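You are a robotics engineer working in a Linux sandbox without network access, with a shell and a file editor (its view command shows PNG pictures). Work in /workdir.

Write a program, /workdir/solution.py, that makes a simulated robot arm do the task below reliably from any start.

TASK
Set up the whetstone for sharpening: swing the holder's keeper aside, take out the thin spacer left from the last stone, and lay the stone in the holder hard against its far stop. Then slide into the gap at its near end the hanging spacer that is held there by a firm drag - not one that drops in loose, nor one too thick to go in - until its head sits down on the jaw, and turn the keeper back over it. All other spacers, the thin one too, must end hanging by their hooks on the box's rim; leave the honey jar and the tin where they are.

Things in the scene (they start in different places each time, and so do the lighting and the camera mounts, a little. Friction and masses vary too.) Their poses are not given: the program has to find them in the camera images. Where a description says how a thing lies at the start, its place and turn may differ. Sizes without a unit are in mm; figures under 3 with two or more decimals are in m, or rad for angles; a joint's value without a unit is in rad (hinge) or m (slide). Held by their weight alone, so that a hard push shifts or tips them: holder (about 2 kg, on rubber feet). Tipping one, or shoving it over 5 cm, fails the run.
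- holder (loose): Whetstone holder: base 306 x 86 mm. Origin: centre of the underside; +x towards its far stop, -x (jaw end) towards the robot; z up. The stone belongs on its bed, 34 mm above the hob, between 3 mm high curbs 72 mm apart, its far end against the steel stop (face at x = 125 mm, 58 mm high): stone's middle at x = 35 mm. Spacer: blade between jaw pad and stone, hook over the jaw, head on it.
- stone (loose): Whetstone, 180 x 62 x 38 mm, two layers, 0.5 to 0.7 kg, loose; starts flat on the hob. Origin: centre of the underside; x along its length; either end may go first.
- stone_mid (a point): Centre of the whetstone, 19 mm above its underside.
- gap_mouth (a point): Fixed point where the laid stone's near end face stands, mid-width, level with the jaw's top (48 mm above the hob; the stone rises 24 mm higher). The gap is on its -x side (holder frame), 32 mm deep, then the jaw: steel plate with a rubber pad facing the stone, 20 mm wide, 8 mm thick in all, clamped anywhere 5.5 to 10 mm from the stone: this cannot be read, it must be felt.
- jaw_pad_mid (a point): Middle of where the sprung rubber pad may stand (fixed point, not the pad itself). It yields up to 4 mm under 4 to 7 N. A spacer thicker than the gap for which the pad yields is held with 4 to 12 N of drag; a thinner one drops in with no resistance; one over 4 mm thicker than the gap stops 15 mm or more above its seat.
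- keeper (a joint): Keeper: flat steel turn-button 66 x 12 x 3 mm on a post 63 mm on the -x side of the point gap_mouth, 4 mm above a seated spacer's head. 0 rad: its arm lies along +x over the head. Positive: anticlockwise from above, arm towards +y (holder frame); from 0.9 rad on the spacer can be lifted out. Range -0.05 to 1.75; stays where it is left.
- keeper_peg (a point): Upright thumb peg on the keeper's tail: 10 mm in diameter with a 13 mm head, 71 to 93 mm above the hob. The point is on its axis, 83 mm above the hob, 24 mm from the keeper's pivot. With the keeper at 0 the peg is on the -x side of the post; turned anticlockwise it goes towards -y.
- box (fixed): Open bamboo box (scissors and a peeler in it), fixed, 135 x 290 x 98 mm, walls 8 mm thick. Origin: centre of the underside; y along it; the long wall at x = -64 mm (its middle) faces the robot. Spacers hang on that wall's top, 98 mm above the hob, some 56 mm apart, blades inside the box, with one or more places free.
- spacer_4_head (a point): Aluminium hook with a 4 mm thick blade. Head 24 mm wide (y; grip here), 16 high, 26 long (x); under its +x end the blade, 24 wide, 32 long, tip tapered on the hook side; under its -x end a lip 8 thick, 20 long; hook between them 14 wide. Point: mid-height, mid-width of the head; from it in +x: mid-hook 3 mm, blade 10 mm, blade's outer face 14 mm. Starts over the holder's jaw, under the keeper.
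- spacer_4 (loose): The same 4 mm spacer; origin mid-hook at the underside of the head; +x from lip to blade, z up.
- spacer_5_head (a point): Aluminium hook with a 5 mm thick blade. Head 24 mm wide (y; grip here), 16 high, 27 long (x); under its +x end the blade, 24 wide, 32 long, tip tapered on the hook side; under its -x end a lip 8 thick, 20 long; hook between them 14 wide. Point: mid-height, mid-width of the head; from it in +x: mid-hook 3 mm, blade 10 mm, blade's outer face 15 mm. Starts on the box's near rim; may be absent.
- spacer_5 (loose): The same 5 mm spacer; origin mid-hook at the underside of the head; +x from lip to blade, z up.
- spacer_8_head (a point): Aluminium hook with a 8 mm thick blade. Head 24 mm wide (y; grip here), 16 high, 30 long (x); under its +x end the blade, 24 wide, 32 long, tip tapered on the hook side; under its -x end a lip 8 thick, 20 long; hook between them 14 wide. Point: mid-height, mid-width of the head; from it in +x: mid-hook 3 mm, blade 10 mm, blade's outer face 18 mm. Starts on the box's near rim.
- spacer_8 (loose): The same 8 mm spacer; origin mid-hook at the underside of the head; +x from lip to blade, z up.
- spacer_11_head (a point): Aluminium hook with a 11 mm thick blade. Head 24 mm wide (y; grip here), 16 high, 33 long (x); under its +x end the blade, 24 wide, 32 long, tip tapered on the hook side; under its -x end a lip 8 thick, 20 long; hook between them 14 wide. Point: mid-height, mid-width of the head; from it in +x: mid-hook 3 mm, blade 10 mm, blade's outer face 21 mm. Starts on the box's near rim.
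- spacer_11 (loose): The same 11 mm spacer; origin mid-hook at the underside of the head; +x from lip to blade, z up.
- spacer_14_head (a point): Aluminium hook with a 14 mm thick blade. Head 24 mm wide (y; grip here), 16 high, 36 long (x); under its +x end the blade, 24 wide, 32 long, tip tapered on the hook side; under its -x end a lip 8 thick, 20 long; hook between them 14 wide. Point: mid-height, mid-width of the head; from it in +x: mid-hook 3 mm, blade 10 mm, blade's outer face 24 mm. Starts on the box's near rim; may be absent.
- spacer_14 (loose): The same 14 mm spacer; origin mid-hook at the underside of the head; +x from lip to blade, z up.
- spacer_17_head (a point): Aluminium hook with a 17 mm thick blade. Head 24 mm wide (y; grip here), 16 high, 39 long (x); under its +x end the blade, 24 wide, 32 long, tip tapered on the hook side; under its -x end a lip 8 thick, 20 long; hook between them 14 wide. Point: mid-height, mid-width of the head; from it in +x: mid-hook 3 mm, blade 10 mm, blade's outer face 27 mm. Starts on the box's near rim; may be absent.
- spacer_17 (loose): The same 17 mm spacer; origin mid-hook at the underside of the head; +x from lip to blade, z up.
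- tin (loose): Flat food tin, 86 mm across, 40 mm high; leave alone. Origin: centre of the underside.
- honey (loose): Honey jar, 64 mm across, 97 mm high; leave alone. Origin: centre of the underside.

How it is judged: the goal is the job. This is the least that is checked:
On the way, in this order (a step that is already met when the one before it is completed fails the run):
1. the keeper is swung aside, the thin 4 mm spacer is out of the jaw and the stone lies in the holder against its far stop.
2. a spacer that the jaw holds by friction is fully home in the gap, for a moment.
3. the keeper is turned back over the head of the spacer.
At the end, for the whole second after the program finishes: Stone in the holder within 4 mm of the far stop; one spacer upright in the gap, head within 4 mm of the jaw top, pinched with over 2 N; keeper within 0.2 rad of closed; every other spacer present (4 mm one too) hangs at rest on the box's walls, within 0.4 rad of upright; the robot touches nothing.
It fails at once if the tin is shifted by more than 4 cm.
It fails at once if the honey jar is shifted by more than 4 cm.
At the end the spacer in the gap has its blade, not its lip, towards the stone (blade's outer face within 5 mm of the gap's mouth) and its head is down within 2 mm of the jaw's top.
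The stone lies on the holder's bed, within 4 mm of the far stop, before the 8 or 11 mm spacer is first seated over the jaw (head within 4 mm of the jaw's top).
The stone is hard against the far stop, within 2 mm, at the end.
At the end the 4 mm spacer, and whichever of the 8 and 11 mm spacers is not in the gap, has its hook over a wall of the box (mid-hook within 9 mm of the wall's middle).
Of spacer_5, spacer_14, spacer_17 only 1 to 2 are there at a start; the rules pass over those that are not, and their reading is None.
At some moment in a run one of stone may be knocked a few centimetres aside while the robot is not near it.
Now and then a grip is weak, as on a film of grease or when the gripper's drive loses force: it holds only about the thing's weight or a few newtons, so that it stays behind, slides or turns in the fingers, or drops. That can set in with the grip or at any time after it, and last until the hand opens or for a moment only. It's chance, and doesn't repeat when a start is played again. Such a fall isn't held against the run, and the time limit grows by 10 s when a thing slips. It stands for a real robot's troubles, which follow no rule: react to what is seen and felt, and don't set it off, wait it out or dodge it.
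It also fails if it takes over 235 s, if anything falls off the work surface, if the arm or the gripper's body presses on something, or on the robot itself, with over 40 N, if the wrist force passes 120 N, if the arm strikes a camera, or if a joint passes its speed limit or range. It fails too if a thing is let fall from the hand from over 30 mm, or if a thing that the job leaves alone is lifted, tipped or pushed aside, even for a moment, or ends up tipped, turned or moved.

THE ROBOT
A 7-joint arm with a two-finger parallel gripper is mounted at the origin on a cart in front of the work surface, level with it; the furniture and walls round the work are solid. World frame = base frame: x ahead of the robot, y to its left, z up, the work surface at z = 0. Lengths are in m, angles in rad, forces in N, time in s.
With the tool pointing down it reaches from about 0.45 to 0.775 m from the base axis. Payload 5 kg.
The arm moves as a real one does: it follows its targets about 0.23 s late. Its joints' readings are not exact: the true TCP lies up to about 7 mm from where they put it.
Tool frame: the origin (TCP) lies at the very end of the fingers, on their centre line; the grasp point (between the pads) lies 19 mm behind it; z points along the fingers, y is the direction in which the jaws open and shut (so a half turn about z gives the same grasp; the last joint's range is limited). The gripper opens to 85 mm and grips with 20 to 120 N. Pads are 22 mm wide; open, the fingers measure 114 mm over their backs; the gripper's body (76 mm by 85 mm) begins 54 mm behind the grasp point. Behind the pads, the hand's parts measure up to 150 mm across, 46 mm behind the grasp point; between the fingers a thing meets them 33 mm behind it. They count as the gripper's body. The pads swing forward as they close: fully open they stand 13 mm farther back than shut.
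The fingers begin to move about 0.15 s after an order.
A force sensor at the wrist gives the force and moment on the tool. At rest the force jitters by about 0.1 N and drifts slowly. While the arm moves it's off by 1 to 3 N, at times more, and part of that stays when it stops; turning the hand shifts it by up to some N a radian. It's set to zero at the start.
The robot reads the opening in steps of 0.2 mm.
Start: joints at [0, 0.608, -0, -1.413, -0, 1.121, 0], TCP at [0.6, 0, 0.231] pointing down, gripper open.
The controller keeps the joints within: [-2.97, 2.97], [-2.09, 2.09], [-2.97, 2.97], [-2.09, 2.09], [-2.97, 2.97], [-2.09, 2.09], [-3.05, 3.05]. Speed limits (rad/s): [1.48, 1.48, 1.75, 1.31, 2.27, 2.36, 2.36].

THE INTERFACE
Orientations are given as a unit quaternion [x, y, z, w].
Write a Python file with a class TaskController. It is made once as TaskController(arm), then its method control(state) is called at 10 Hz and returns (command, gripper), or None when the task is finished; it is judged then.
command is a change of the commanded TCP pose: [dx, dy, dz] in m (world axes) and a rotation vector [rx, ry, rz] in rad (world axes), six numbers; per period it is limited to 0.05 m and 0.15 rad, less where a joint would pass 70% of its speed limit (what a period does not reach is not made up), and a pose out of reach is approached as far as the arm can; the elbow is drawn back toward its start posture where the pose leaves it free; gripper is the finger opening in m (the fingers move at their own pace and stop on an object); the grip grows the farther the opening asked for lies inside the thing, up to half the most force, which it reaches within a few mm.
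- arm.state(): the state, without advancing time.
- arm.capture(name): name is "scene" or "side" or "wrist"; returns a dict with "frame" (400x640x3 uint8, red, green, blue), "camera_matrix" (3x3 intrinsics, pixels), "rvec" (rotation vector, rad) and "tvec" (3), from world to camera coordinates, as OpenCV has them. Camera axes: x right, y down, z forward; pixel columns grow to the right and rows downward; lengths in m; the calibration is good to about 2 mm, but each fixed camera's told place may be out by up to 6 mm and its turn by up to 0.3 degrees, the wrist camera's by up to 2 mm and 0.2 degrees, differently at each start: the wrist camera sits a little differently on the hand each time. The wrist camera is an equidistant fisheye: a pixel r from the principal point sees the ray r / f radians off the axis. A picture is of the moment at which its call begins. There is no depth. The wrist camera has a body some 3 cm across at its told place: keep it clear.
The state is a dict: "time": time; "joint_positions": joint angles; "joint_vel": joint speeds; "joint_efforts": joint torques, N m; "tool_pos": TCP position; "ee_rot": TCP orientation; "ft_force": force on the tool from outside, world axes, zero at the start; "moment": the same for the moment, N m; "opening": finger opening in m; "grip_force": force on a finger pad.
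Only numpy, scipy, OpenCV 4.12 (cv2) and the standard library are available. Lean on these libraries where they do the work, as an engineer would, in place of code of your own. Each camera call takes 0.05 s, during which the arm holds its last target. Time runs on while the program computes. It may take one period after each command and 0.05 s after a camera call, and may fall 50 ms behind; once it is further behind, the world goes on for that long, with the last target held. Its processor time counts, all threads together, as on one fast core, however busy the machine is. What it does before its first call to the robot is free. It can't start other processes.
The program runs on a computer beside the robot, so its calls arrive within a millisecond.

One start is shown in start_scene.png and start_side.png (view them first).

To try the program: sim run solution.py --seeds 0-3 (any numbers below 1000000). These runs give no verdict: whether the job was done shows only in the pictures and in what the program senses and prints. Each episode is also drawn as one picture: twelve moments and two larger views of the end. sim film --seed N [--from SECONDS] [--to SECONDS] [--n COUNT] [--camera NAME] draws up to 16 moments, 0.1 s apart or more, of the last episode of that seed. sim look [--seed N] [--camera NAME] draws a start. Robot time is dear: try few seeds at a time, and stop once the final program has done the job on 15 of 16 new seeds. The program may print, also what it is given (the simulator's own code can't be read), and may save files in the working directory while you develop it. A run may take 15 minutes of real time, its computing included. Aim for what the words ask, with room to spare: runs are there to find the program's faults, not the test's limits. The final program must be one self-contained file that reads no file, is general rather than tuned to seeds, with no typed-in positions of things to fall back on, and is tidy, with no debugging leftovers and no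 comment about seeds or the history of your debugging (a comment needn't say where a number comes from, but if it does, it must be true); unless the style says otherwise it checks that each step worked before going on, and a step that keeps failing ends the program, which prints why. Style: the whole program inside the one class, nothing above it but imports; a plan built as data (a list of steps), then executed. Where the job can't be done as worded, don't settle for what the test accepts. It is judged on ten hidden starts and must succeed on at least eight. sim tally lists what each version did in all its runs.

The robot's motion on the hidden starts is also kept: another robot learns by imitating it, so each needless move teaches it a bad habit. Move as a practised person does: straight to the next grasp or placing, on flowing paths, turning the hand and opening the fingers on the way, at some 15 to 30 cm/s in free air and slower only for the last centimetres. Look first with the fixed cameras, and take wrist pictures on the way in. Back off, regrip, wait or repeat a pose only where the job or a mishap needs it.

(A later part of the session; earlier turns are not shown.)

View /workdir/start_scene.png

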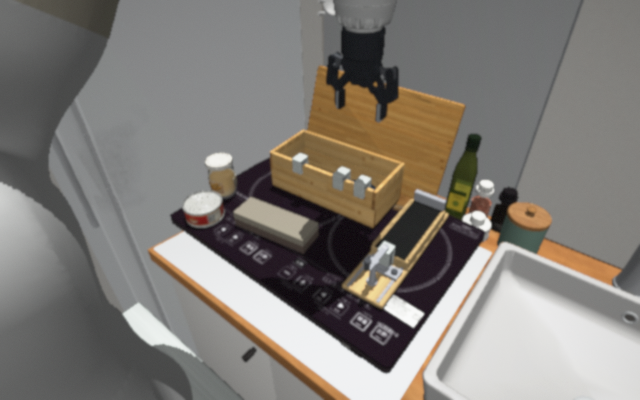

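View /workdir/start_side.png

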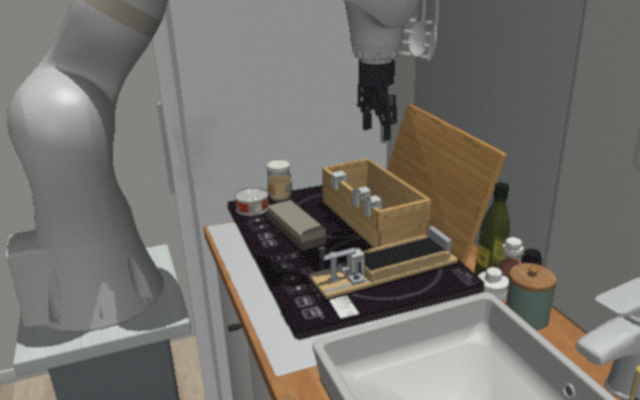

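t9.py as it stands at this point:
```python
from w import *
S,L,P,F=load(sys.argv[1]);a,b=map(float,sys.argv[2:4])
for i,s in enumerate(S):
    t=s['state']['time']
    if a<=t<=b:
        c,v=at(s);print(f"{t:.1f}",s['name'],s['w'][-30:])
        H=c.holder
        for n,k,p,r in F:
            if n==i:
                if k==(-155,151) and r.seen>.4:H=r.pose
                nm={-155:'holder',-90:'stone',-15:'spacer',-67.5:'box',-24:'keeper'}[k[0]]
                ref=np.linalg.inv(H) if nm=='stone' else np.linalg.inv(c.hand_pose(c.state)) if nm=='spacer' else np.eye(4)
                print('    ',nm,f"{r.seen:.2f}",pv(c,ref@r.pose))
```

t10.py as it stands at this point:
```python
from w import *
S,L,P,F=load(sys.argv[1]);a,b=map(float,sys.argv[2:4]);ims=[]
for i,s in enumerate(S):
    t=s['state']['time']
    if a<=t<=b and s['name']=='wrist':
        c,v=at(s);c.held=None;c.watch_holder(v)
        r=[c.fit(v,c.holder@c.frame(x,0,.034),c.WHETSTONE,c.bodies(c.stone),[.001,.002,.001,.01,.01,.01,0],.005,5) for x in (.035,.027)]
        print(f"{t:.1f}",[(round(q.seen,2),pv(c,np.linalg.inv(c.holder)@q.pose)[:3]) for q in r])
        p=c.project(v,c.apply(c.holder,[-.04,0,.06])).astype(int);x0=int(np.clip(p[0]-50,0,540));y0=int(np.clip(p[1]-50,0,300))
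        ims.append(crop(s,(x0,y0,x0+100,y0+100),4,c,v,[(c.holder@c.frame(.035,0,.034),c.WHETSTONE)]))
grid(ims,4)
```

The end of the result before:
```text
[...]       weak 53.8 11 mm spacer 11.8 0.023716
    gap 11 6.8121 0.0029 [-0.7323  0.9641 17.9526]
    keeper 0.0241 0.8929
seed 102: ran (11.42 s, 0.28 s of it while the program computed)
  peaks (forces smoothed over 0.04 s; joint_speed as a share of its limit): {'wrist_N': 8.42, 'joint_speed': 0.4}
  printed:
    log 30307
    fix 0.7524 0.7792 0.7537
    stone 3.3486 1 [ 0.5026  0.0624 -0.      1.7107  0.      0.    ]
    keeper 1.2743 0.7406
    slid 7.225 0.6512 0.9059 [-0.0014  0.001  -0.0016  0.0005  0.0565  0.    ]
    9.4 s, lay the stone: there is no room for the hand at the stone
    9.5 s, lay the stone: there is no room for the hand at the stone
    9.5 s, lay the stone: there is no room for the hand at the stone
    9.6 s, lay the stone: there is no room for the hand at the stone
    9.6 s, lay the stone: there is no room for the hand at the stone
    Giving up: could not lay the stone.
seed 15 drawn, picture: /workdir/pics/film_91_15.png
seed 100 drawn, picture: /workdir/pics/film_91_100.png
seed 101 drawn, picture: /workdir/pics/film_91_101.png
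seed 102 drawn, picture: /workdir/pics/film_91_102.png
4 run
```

```bash
cd /workdir && python3 t9.py 31349 17 36 | grep -v "spacer 0\|spacer 1\|box"; python3 t9.py 31673 28 41 | grep -v "spacer 0\|spacer 1\|box"; python3 t10.py 31349 18 23.1; cp a.png b.png;  python3 t10.py 31673 26 35
```

View /workdir/pics/film_91_102.png

```text
18.3 wrist lay_stone/release/move
     holder 0.80 [ 553.6 -128.6   -0.9   -7.1    0.    -0. ]
     stone 0.94 [35.2 -0.4 33.6  0.1 -0.1 -0.1]
     stone 0.99 [35.  -0.3 34.   0.1  0.1  0. ]
     stone 0.67 [27.  -0.3 34.   0.1  0.1  0. ]
18.5 wrist _spacer/pick_spacer/reach/move
18.9 wrist _spacer/pick_spacer/reach/move
19.2 wrist _spacer/pick_spacer/reach/move
19.6 wrist _spacer/pick_spacer/reach/move
19.9 wrist _spacer/pick_spacer/reach/move
20.3 wrist _spacer/pick_spacer/reach/move
21.1 wrist t_spacer/try_in_gap/reach/move
     holder 0.81 [ 552.4 -130.    -0.6   -7.1    0.    -0. ]
     stone 0.85 [35.  -0.7 33.8  0.2  0.1  0.1]
     stone 0.84 [34.9 -0.2 34.1  0.1  0.1  0.2]
     stone 0.78 [26.5 -0.2 34.1  0.1  0.2  0.1]
21.5 wrist t_spacer/try_in_gap/reach/move
     holder 0.62 [ 551.8 -131.    -0.4   -6.9    0.    -0. ]
     stone 0.86 [35.1 -0.3 33.8  0.2  0.3  0.2]
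     stone 0.87 [35.1 -0.1 34.   0.1  0.4  0.2]
     stone 0.69 [27.1 -0.2 34.   0.1  0.3  0.2]
21.8 wrist t_spacer/try_in_gap/reach/move
     holder 0.50 [ 551.3 -130.6   -0.5   -6.9    0.    -0. ]
     stone 0.55 [35.1 -0.3 33.7  0.   0.3  0.1]
     stone 0.53 [35.1 -0.4 33.8  0.1  0.1 -0. ]
     stone 0.34 [26.7 -0.3 34.4  0.1  0.1 -0.3]
22.2 wrist t_spacer/try_in_gap/reach/move
     holder 0.39 [ 551.3 -131.2   -0.3   -6.3    0.    -0. ]
     stone 0.51 [35.5 -3.5 33.5 -0.2  0.1  0.2]
     stone 0.53 [35.5  0.1 33.5  0.1  0.1 -0.1]
     stone 0.30 [27.7  0.3 33.8  0.1  0.1  0.1]
22.5 wrist t_spacer/try_in_gap/reach/move
     holder 0.75 [ 551.4 -129.9   -0.3   -6.9    0.    -0. ]
     stone 0.43 [36.5 -2.5 32.9 -0.2 -0.   0. ]
     stone 0.51 [36.9 -0.5 34.4  0.2  0.3 -0.1]
     stone 0.36 [26.8 -0.8 34.9  0.3  0.2 -0.2]
22.9 wrist t_spacer/try_in_gap/reach/move
     holder 0.81 [ 551.5 -129.1   -0.7   -7.     0.    -0. ]
     stone 0.85 [37.1 -0.9 32.3 -0.1  0.1  0.2]
     stone 0.90 [37.6 -0.3 33.6 -0.2 -0.   0. ]
     stone 0.64 [27.  -0.2 33.8 -0.2 -0.1  0. ]
23.1 wrist one/clear_away/hang/reach/move
23.5 wrist one/clear_away/hang/reach/move
23.8 wrist one/clear_away/hang/reach/move
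24.2 wrist one/clear_away/hang/reach/move
24.5 wrist one/clear_away/hang/reach/move
24.9 wrist one/clear_away/hang/reach/move
25.6 wrist e/clear_away/hang/release/move
25.7 scene e/clear_away/hang/release/move
     stone 0.82 [46.1 -4.1 32.3 -0.4  0.1  0.2]
     stone 0.88 [46.8 -4.4 32.3 -0.5  0.1  0.2]
25.9 wrist ay_stone/pick_stone/reach/move
     stone 0.94 [36.5 -2.5 33.   0.1  0.1  0.2]
26.3 wrist ay_stone/pick_stone/reach/move
     stone 0.58 [36.7 -4.7 33.2 -0.4  0.1  0.2]
26.6 wrist ay_stone/pick_stone/reach/move
     stone 0.54 [37.1 -4.4 33.7 -0.5  0.1  0.2]
27.0 wrist ay_stone/pick_stone/reach/move
     stone 0.79 [37.3 -0.8 33.4 -0.2  0.1  0.2]
27.3 wrist ay_stone/pick_stone/reach/move
     stone 0.96 [37.1  0.9 34.3 -0.1  0.1  0.2]
27.7 wrist ay_stone/pick_stone/reach/move
     stone 0.99 [37.2  1.  33.5 -0.1  0.1  0.2]
31.1 wrist lay_stone/release/move
     holder 0.79 [ 553.6 -128.6   -0.3   -7.1    0.    -0. ]
     stone 0.95 [35.1 -0.5 34.   0.1  0.1 -0. ]
     stone 0.97 [35.1 -0.5 34.1  0.1  0.1  0. ]
     stone 0.68 [27.  -0.5 34.2  0.1  0.1  0. ]
31.4 wrist _spacer/pick_spacer/reach/move
31.7 wrist _spacer/pick_spacer/reach/move
32.1 wrist _spacer/pick_spacer/reach/move
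32.4 wrist _spacer/pick_spacer/reach/move
32.8 wrist _spacer/pick_spacer/reach/move
33.7 wrist t_spacer/try_in_gap/reach/move
     holder 0.60 [ 552.4 -130.     0.2   -6.9    0.    -0. ]
     stone 0.93 [35.  -0.6 34.   0.1  0.4  0. ]
     stone 0.91 [35.  -0.5 34.1  0.1  0.4  0.1]
     stone 0.76 [27.5 -0.5 34.1  0.1  0.3  0.1]
34.1 wrist t_spacer/try_in_gap/reach/move
     holder 0.44 [ 551.6 -130.2    0.1   -7.     0.    -0. ]
     stone 0.48 [34.7 -1.1 34.3  0.   0.4 -0.4]
     stone 0.54 [34.8 -1.1 34.3  0.1  0.2 -0.4]
     stone 0.49 [26.9 -1.1 34.8  0.2  0.2 -0.6]
34.4 wrist t_spacer/try_in_gap/reach/move
     holder 0.36 [ 551.1 -131.6    0.2   -7.1    0.    -0. ]
     stone 0.41 [34.7 -0.6 33.4  0.1  0.4  0.1]
     stone 0.47 [34.6 -3.8 33.8 -0.2 -0.2  0.2]
     stone 0.34 [27.  -0.4 34.1  0.2  0.   0.1]
34.8 wrist t_spacer/try_in_gap/reach/move
     holder 0.78 [ 551.6 -129.6    0.2   -7.     0.    -0. ]
     stone 0.41 [36.5 -2.7 34.  -0.3  0.3  0.1]
     stone 0.59 [36.8 -1.6 34.9  0.4  0.1 -0.2]
     stone 0.40 [27.4 -2.5 34.3 -0.2 -0.1  0.1]
35.1 wrist t_spacer/try_in_gap/reach/move
     holder 1.00 [ 551.7 -129.4   -0.1   -7.1    0.    -0. ]
     stone 0.91 [37.8  0.3 34.7  0.1  0.1 -0.3]
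     stone 0.91 [37.5 -0.4 33.7 -0.1 -0.   0. ]
     stone 0.64 [27.  -0.3 33.8 -0.1 -0.1  0. ]
35.4 wrist one/clear_away/hang/reach/move
35.7 wrist one/clear_away/hang/reach/move
28.3 wrist cer/clear_away/hang/reach/move
28.7 wrist cer/clear_away/hang/reach/move
29.0 wrist cer/clear_away/hang/reach/move
29.4 wrist cer/clear_away/hang/reach/move
30.1 wrist r/clear_away/hang/release/move
30.4 wrist _spacer/pick_spacer/reach/move
30.7 wrist _spacer/pick_spacer/reach/move
31.1 wrist _spacer/pick_spacer/reach/move
31.9 wrist t_spacer/try_in_gap/reach/move
     holder 0.86 [ 509.5 -197.     0.9    1.4    0.    -0. ]
     stone 0.00 [35.9  0.7 32.8  0.1  0.2  0.6]
     stone 0.00 [35.  0. 34. -0.  0.  0.]
     stone 0.00 [27.  0. 34. -0.  0.  0.]
32.3 wrist t_spacer/try_in_gap/reach/move
     holder 0.84 [ 509.3 -196.9    1.2    1.7    0.    -0. ]
     stone 0.00 [35.9  0.7 32.8  0.1  0.2  0.6]
     stone 0.67 [35.  -0.5 34.2  0.1  0.1  0. ]
     stone 0.63 [27.  -0.5 34.2  0.   0.   0. ]
32.6 wrist t_spacer/try_in_gap/reach/move
     holder 0.81 [ 510.8 -196.4    1.4    1.7    0.    -0. ]
     stone 0.51 [35.   3.  32.8 -0.1 -0.2 -0.4]
     stone 0.50 [34.7  3.  32.9 -0.2 -0.2 -0.4]
     stone 0.63 [26.2  3.1 32.9 -0.1 -0.1 -0.4]
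33.0 wrist t_spacer/try_in_gap/reach/move
     holder 0.90 [ 510.8 -196.4    1.2    1.8    0.    -0. ]
     stone 0.60 [26.   3.6 32.8 -0.1 -0.1 -0.5]
     stone 0.37 [34.8  3.6 32.8 -0.1 -0.1 -0.4]
     stone 0.61 [26.1  3.7 32.9 -0.1 -0.  -0.4]
33.3 wrist t_spacer/try_in_gap/reach/move
     holder 0.90 [ 510.8 -196.5    0.8    1.7    0.    -0. ]
     stone 0.87 [25.8  4.1 32.4 -0.2  0.1 -0.1]
     stone 0.63 [34.6  4.4 32.6 -0.1 -0.1  0.1]
     stone 0.85 [25.9  4.3 32.6 -0.1  0.   0.1]
33.7 wrist t_spacer/try_in_gap/reach/move
     holder 0.82 [ 510.8 -196.5    0.3    1.6    0.    -0. ]
     stone 0.79 [25.6  4.3 32.3 -0.2  0.2  0. ]
     stone 0.60 [35.2  4.6 32.7 -0.1  0.   0.1]
     stone 0.79 [25.9  4.7 32.8 -0.1  0.1  0.1]
34.0 wrist t_spacer/try_in_gap/reach/move
     holder 0.80 [ 510.9 -196.1    0.2    1.5    0.    -0. ]
     stone 0.87 [26.1  4.6 31.6 -0.2  0.3  0.4]
     stone 0.65 [35.1  4.9 32.3 -0.1  0.   0.5]
     stone 0.82 [26.   4.7 32.2 -0.1  0.1  0.3]
34.4 wrist t_spacer/try_in_gap/reach/move
     holder 1.00 [ 510.9 -195.6    0.6    1.4    0.    -0. ]
     stone 0.86 [25.6  5.  31.1 -0.2  0.3  0.6]
     stone 0.70 [34.9  4.2 35.2 -0.1  0.1 -0.6]
     stone 0.82 [27.1  4.1 35.1 -0.1 -0.  -0.7]
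34.7 wrist t_spacer/try_in_gap/reach/move
     holder 0.98 [ 510.8 -195.2    0.8    1.3    0.    -0. ]
     stone 0.93 [25.8  5.3 31.2  0.1  0.3  0.5]
     stone 0.38 [34.8  0.1 34.   0.1  0.  -0. ]
     stone 0.45 [26.8  0.1 34.   0.1  0.   0. ]
35.1 wrist one/clear_away/hang/reach/move
35.4 wrist one/clear_away/hang/reach/move
35.8 wrist one/clear_away/hang/reach/move
36.1 wrist one/clear_away/hang/reach/move
36.5 wrist one/clear_away/hang/reach/move
36.8 wrist one/clear_away/hang/reach/move
37.2 wrist one/clear_away/hang/reach/move
37.5 wrist one/clear_away/hang/reach/move
37.9 wrist one/clear_away/hang/reach/move
38.6 wrist e/clear_away/hang/release/move
38.7 scene e/clear_away/hang/release/move
     stone 0.91 [27.   4.3 31.1 -0.2  0.3  0.5]
     stone 0.90 [27.   4.3 31.1 -0.2  0.3  0.5]
38.8 wrist ay_stone/pick_stone/reach/move
     stone 0.00 [25.8  5.3 31.2  0.1  0.3  0.5]
39.2 wrist ay_stone/pick_stone/reach/move
     stone 0.00 [25.8  5.3 31.2  0.1  0.3  0.5]
39.9 scene ne/pick_stone/stand_back/pause
     stone 0.89 [26.9  4.3 31.1 -0.2  0.3  0.5]
     stone 0.91 [27.   4.3 31.1 -0.2  0.3  0.5]
40.0 side ne/pick_stone/stand_back/pause
40.0 wrist ne/pick_stone/stand_back/pause
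     stone 0.79 [55.  18.4 -0.8 -0.5 -0.   0. ]
     stone 0.75 [39.6 18.6 -0.8 -0.5 -0.   0. ]
     stone 0.81 [67.7 18.4 -0.8 -0.5 -0.   0. ]
     stone 0.55 [26.1 18.7 -0.8 -0.4 -0.   0. ]
     stone 0.55 [84.1 18.2 -0.8 -0.6 -0.   0. ]
     stone 0.89 [67.5 18.3 -0.8 -0.4 -0.   0. ]
     stone 0.33 [59.9  9.2 -0.8  0.2 -0.   0. ]
     stone 0.44 [60.   4.  -0.8  0.5 -0.   0. ]
     stone 0.31 [59.9  4.1 -0.8  0.4 -0.   0. ]
     stone 0.00 [59.9  4.1 -0.8  0.4 -0.   0. ]
     stone 0.85 [25.5  3.2 33.2 -0.4 -0.   0. ]
     stone 0.72 [32.4  3.2 33.2 -0.5 -0.   0. ]
     stone 0.83 [24.1  2.9 33.2 -0.5 -0.   0. ]
     stone 0.51 [54.7  2.8 33.2 -0.5 -0.   0. ]
     stone 0.57 [-4.2  3.4 33.2 -0.4 -0.   0. ]
     stone 0.89 [25.5  3.2 33.2 -0.4 -0.   0. ]
     stone 0.58 [25.5  2.8 33.2  0.3 -0.   0. ]
     stone 0.55 [25.7  2.9 33.2  0.3 -0.   0. ]
     stone 0.51 [25.8  2.9 33.2  0.3 -0.   0. ]
     stone 0.89 [25.4  3.3 33.1 -0.  -0.   0. ]
     stone 0.46 [40.4  9.9 15.2 -0.8  0.9  4.8]
     stone 0.46 [40.2 10.7 15.5 -0.9  0.9  5.1]
     stone 0.50 [40.2 11.  15.6 -0.8  1.   5.3]
     stone 0.92 [39.1 13.  16.1 -0.4  0.9  5.3]
     stone 0.45 [40.2 10.8 15.6 -3.6  3.2  5.2]
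     stone 0.46 [39.  10.5 15.9 -3.5  3.2  4.6]
     stone 0.48 [38.8 10.5 15.9 -3.4  3.2  4.5]
     stone 0.28 [36.6 11.8 15.7 -3.3  3.1  4.5]
     stone 0.27 [ 37.7   6.9  17.8  -1.1 -14.2   0. ]
     stone 0.27 [ 38.    4.4  18.8  -0.8 -14.1   1.5]
     stone 0.19 [ 38.2   4.6  18.6  -0.9 -14.3   1.2]
     stone 0.43 [ 37.1   7.2  18.3  -0.9 -14.3   1.2]
     stone 0.12 [40.4  8.7 16.8 -1.6 -0.4 21.5]
     stone 0.03 [40.4  8.6 16.9 -1.7 -0.6 21.4]
     stone 0.03 [40.4  8.6 16.8 -1.6 -0.5 21.5]
     stone 0.34 [39.5  8.2 16.4 -1.6 -0.5 21.5]
     stone 0.18 [ 40.    9.4  16.8  -1.3   0.9 -19.7]
     stone 0.19 [ 39.6  10.3  17.6  -1.5   1.3 -19.6]
     stone 0.19 [ 39.6  10.2  17.9  -1.5   1.5 -19.4]
     stone 0.51 [ 39.6   6.   18.3  -1.4   1.6 -19.4]
     stone 0.39 [25.8  1.9 22.9 -0.9  1.   8.7]
     stone 0.47 [23.8  3.1 27.3 -1.1  1.3  5.8]
     stone 0.50 [24.   3.3 28.5 -1.2  1.4  4.9]
     stone 0.77 [27.2  7.6 29.8 -0.6  1.3  4.9]
     stone 0.46 [22.3 13.8 20.1 -3.7  3.2  4.2]
     stone 0.50 [23.  14.8 20.1 -3.4  3.3  4.2]
     stone 0.51 [23.1 15.  20.2 -3.3  3.3  4.2]
     stone 0.29 [27.2 12.7 20.5 -3.3  3.3  4.2]
     stone 0.23 [32.2  7.8 17.3 -2.  -8.8  6.1]
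     stone 0.20 [31.8  6.  19.4 -2.2 -8.3  8.1]
     stone 0.19 [31.7  6.2 19.3 -2.  -7.9  8. ]
     stone 0.55 [32.5 12.1 20.5 -2.  -7.9  8. ]
     stone 0.14 [23.4  8.6 22.1  0.4  3.7 19.9]
     stone 0.29 [22.5  7.9 23.5  0.7  4.2 20.5]
     stone 0.28 [22.4  7.4 24.8  0.8  4.3 20.7]
     stone 0.23 [23.4  8.2 25.2  0.8  4.3 20.7]
     stone 0.04 [ 23.3  10.7  19.2  -2.    1.9 -21.7]
     stone 0.16 [ 22.8  10.3  21.5  -2.4   3.1 -21.5]
     stone 0.19 [ 22.6   8.7  23.2  -2.3   3.7 -20.7]
     stone 0.28 [ 23.4   5.4  23.8  -2.2   3.7 -20.7]
     stone 0.61 [25.8 -0.7 33.5 -0.7  0.9 -2.9]
     stone 0.58 [25.7 -1.3 33.8 -0.6  0.7 -3.7]
     stone 0.51 [25.6 -1.6 33.7 -0.5  0.6 -3.7]
     stone 0.66 [23.7 -0.4 34.2 -0.5  0.6 -3.7]
     stone 0.50 [22.3  2.  31.1 -3.   2.5  1.8]
     stone 0.54 [23.9  1.7 30.  -2.4  2.2  2.2]
     stone 0.52 [23.8  1.7 29.8 -2.2  2.1  2.3]
     stone 0.44 [25.4  4.5 30.7 -1.9  2.   2.3]
     stone 0.61 [23.2  3.  29.8  0.3 -0.4  3.7]
     stone 0.55 [24.7  3.2 31.2 -0.3  0.5  2.1]
     stone 0.50 [24.7  3.2 31.5 -0.3  0.6  1.8]
     stone 0.91 [25.9  4.8 32.1 -0.2  0.5  1.8]
     stone 0.50 [19.4  6.5 29.6 -1.2  1.4 10.1]
     stone 0.51 [24.2  7.4 29.6 -1.3  1.4  6.8]
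     stone 0.52 [24.5  7.3 30.3 -1.4  1.4  6.1]
     stone 0.69 [27.   8.1 30.8 -0.9  1.4  6.2]
     stone 0.28 [ 25.3  -1.3  35.5  -0.5   0.5 -17.4]
     stone 0.24 [ 25.9  -2.1  35.4  -0.4   0.3 -16.7]
     stone 0.20 [ 26.3  -2.4  35.2  -0.3   0.2 -16.6]
     stone 0.52 [ 25.5  -2.2  35.   -0.3   0.2 -16.6]
     stone 0.57 [26.   1.2 33.1 -0.1  0.2 -1.4]
     stone 0.54 [25.6  0.9 33.2 -0.   0.3 -1.4]
     stone 0.49 [25.6  0.8 33.1 -0.   0.3 -1.5]
     stone 0.92 [24.6  2.2 33.5 -0.1  0.3 -1.5]
     stone 0.55 [36.2  3.  31.9 -3.4  2.8  1.9]
     stone 0.36 [33.2  4.  32.2 -3.4  2.9  1.6]
     stone 0.35 [33.1  4.1 32.3 -3.4  2.9  1.7]
     stone 0.32 [31.5  3.1 31.5 -3.3  2.9  1.7]
     stone 0.54 [39.9  3.1 30.1  1.1 -1.   3.6]
     stone 0.39 [40.5  3.2 29.9  1.1 -0.7  3.3]
     stone 0.35 [41.   3.2 29.9  1.1 -0.6  3.3]
     stone 0.72 [37.4  6.8 29.3  0.5 -0.6  3.3]
     stone 0.40 [35.7  5.4 26.2 -0.6  0.9 13.9]
     stone 0.34 [35.1  7.2 24.5 -0.7  0.7 11.7]
     stone 0.36 [34.9  7.2 24.5 -0.6  0.8 11.6]
     stone 0.59 [33.6 12.5 25.6 -0.4  0.7 11.6]
     stone 0.12 [ 28.   -1.3  35.5  -0.3  -2.  -19.1]
     stone 0.27 [ 25.9  -2.6  37.3  -0.7  -0.9 -18.3]
     stone 0.26 [ 26.1  -2.9  37.4  -0.6  -1.1 -18.2]
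     stone 0.47 [ 24.8  -3.3  36.9  -0.7  -1.1 -18.2]
     stone 0.65 [24.7 -9.8 56.  -2.   2.  10.2]
     stone 0.70 [24.5 -8.8 54.9 -2.   1.8 12.2]
     stone 0.65 [24.5 -8.5 54.6 -2.   1.8 12.9]
     stone 0.22 [23.6 -4.3 55.8 -2.2  1.8 12.8]
     stone 0.42 [ 23.4 -10.1  54.4  -4.    3.5   9.6]
     stone 0.68 [23.  -9.4 54.4 -3.9  3.3 12.2]
     stone 0.63 [23.  -9.  54.2 -3.9  3.2 12.8]
     stone 0.22 [19.8 -4.4 54.5 -3.9  3.2 12.8]
     stone 0.24 [24.7 -5.2 45.3 -0.8 -8.  -6.3]
     stone 0.23 [25.5 -5.  42.5 -0.2 -6.7 -7.9]
     stone 0.26 [25.5 -5.2 41.7 -0.1 -6.3 -8.1]
     stone 0.45 [20.2 -4.8 39.8 -0.4 -6.3 -8.1]
     stone 0.55 [24.4 -5.6 49.9 -0.9  1.  24.1]
     stone 0.58 [25.  -5.6 49.4 -0.5  0.6 24.4]
     stone 0.59 [25.  -5.8 50.2 -0.4  0.6 23.3]
     stone 0.27 [22.5 -1.8 51.4 -0.3  0.6 23.3]
     stone 0.60 [ 24.   -2.3  37.7  -1.3   1.1 -23.1]
     stone 0.22 [ 25.1  -2.4  36.9  -1.    0.5 -23.6]
     stone 0.20 [ 25.5  -2.7  37.1  -0.8   0.3 -23.5]
     stone 0.42 [ 24.8  -3.9  37.2  -0.7   0.3 -23.5]
     stone 0.71 [ 24.9 -11.2  54.2  -1.1   1.1  10.6]
     stone 0.69 [24.4 -9.7 53.9 -1.1  1.2 12.7]
     stone 0.68 [24.4 -9.3 54.  -1.2  1.2 12.9]
     stone 0.34 [23.5 -7.1 54.5 -0.8  1.1 12.9]
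     stone 0.51 [ 31.3 -10.   55.4  -4.    3.   10.1]
     stone 0.74 [ 34.6 -10.1  53.6  -3.8   3.1  12.5]
     stone 0.68 [34.7 -9.9 53.4 -3.8  3.1 13. ]
     stone 0.21 [35.5 -5.9 54.6 -3.8  3.1 13. ]
     stone 0.26 [ 27.4  -1.   48.8  -1.8 -13.4  -1.3]
     stone 0.29 [ 27.8  -1.6  49.9  -1.7 -13.3   0.8]
     stone 0.27 [ 27.9  -1.3  49.7  -1.7 -13.2   1.1]
     stone 0.25 [ 27.3  -0.4  49.4  -1.8 -13.2   1.1]
     stone 0.64 [25.2 -6.2 49.9 -0.3  0.4 22.8]
     stone 0.59 [25.1 -5.7 50.8 -0.1  0.4 22.5]
     stone 0.60 [25.  -5.5 50.8 -0.1  0.4 22.4]
     stone 0.33 [23.  -2.4 51.6 -0.1  0.4 22.4]
     stone 0.57 [ 27.   -0.7  38.4  -0.1   0.3 -21.9]
     stone 0.25 [ 26.3  -1.7  37.9   0.1  -0.6 -22.6]
     stone 0.24 [ 26.5  -1.9  37.9   0.1  -0.7 -22.8]
     stone 0.40 [ 26.3  -4.2  38.1  -0.   -0.7 -22.8]
40.9 wrist ay_stone/pick_stone/reach/move
     stone 0.53 [25.8  2.9 33.3  0.3 -0.   0. ]
18.3 [(np.float64(0.96), array([35. , -0.3, 34.2])), (np.float64(0.68), array([27. , -0.3, 34.2]))]
18.5 [(np.float64(0.96), array([35. , -0.3, 35.1])), (np.float64(0.75), array([27. , -0.3, 35.2]))]
18.9 [(np.float64(0.93), array([34.8, -0.4, 34.6])), (np.float64(0.76), array([27. , -0.4, 34.6]))]
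19.2 [(np.float64(0.38), array([34.8, -2.8, 34.6])), (np.float64(0.21), array([27. , -2.8, 34.3]))]
19.6 [(np.float64(0.59), array([35. , -0.1, 33.9])), (np.float64(0.48), array([27. , -0.1, 34.1]))]
19.9 [(np.float64(0.85), array([33.9,  1.1, 34.6])), (np.float64(0.69), array([27.1,  1.2, 34.7]))]
20.3 [(np.float64(0.84), array([35.2,  0.1, 34.1])), (np.float64(0.73), array([27. , -0. , 34.1]))]
21.1 [(np.float64(0.84), array([35. , -0.1, 34.1])), (np.float64(0.78), array([26.9, -0.2, 34.1]))]
21.5 [(np.float64(0.86), array([35.1, -0. , 34. ])), (np.float64(0.69), array([27. , -0.2, 34. ]))]
21.8 [(np.float64(0.53), array([35.2, -0.4, 33.9])), (np.float64(0.34), array([26.9, -0.4, 34.4]))]
22.2 [(np.float64(0.53), array([35.4, -0.1, 33.6])), (np.float64(0.29), array([27.1,  0.1, 33.9]))]
22.5 [(np.float64(0.47), array([36.5, -1. , 34.2])), (np.float64(0.39), array([26.9, -1.7, 34.7]))]
22.9 [(np.float64(0.82), array([36.9, -0.3, 33.3])), (np.float64(0.64), array([27. , -0.3, 33.8]))]
26.9 [(np.float64(0.8), array([36.1, -0.1, 33.8])), (np.float64(0.86), array([27. , -0.1, 33.9]))]
27.3 [(np.float64(0.9), array([36.1,  0.1, 34.2])), (np.float64(0.78), array([27. ,  0.1, 34.4]))]
27.6 [(np.float64(0.87), array([35.5, -0.4, 33.2])), (np.float64(0.75), array([27. , -0.4, 33.2]))]
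28.0 [(np.float64(0.82), array([35.2,  0.4, 33.1])), (np.float64(0.64), array([27. ,  0.4, 33.2]))]
28.3 [(np.float64(0.38), array([35.1,  4.6, 32.8])), (np.float64(0.62), array([26. ,  4.8, 33.1]))]
28.7 [(np.float64(0.61), array([35. ,  4. , 32.8])), (np.float64(0.9), array([25.8,  4.4, 33.1]))]
29.0 [(np.float64(0.34), array([35. ,  3.2, 33. ])), (np.float64(0.45), array([25.9,  3.6, 33.4]))]
29.4 [(np.float64(0.55), array([34.8,  3.2, 33. ])), (np.float64(0.63), array([25.9,  3.5, 33.2]))]
30.1 [(np.float64(0.5), array([35. ,  2.8, 32.8])), (np.float64(0.68), array([26.4,  3.4, 33.2]))]
30.4 [(np.float64(0.63), array([34.9,  3.2, 32.8])), (np.float64(0.62), array([26.4,  3.5, 33.2]))]
30.7 [(np.float64(0.59), array([34.9,  0.1, 34. ])), (np.float64(0.61), array([26.9,  0.2, 34. ]))]
31.1 [(0.0, array([35.,  0., 34.])), (0.0, array([27.,  0., 34.]))]
31.9 [(0.0, array([35., -0., 34.])), (0.0, array([27.,  0., 34.]))]
32.3 [(np.float64(0.68), array([35. , -0.5, 34.2])), (np.float64(0.69), array([26.9, -0.5, 34.3]))]
32.6 [(np.float64(0.55), array([35. ,  3.2, 32.7])), (np.float64(0.67), array([26.6,  3.3, 33. ]))]
33.0 [(np.float64(0.36), array([34.6,  3.6, 32.8])), (np.float64(0.58), array([26.2,  3.8, 33. ]))]
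33.3 [(np.float64(0.63), array([34.9,  4.3, 32.6])), (np.float64(0.86), array([26. ,  4.4, 32.6]))]
33.7 [(np.float64(0.41), array([35. ,  4.6, 32.7])), (np.float64(0.59), array([26. ,  4.7, 32.9]))]
34.0 [(np.float64(0.33), array([35.2,  1.8, 33.6])), (np.float64(0.49), array([25.9,  1.6, 33.3]))]
34.4 [(np.float64(0.29), array([35. ,  3.4, 33.6])), (np.float64(0.36), array([26.6,  3.6, 33.8]))]
34.7 [(np.float64(0.38), array([34.9,  0.1, 34. ])), (np.float64(0.46), array([26.8,  0.1, 34.1]))]
```

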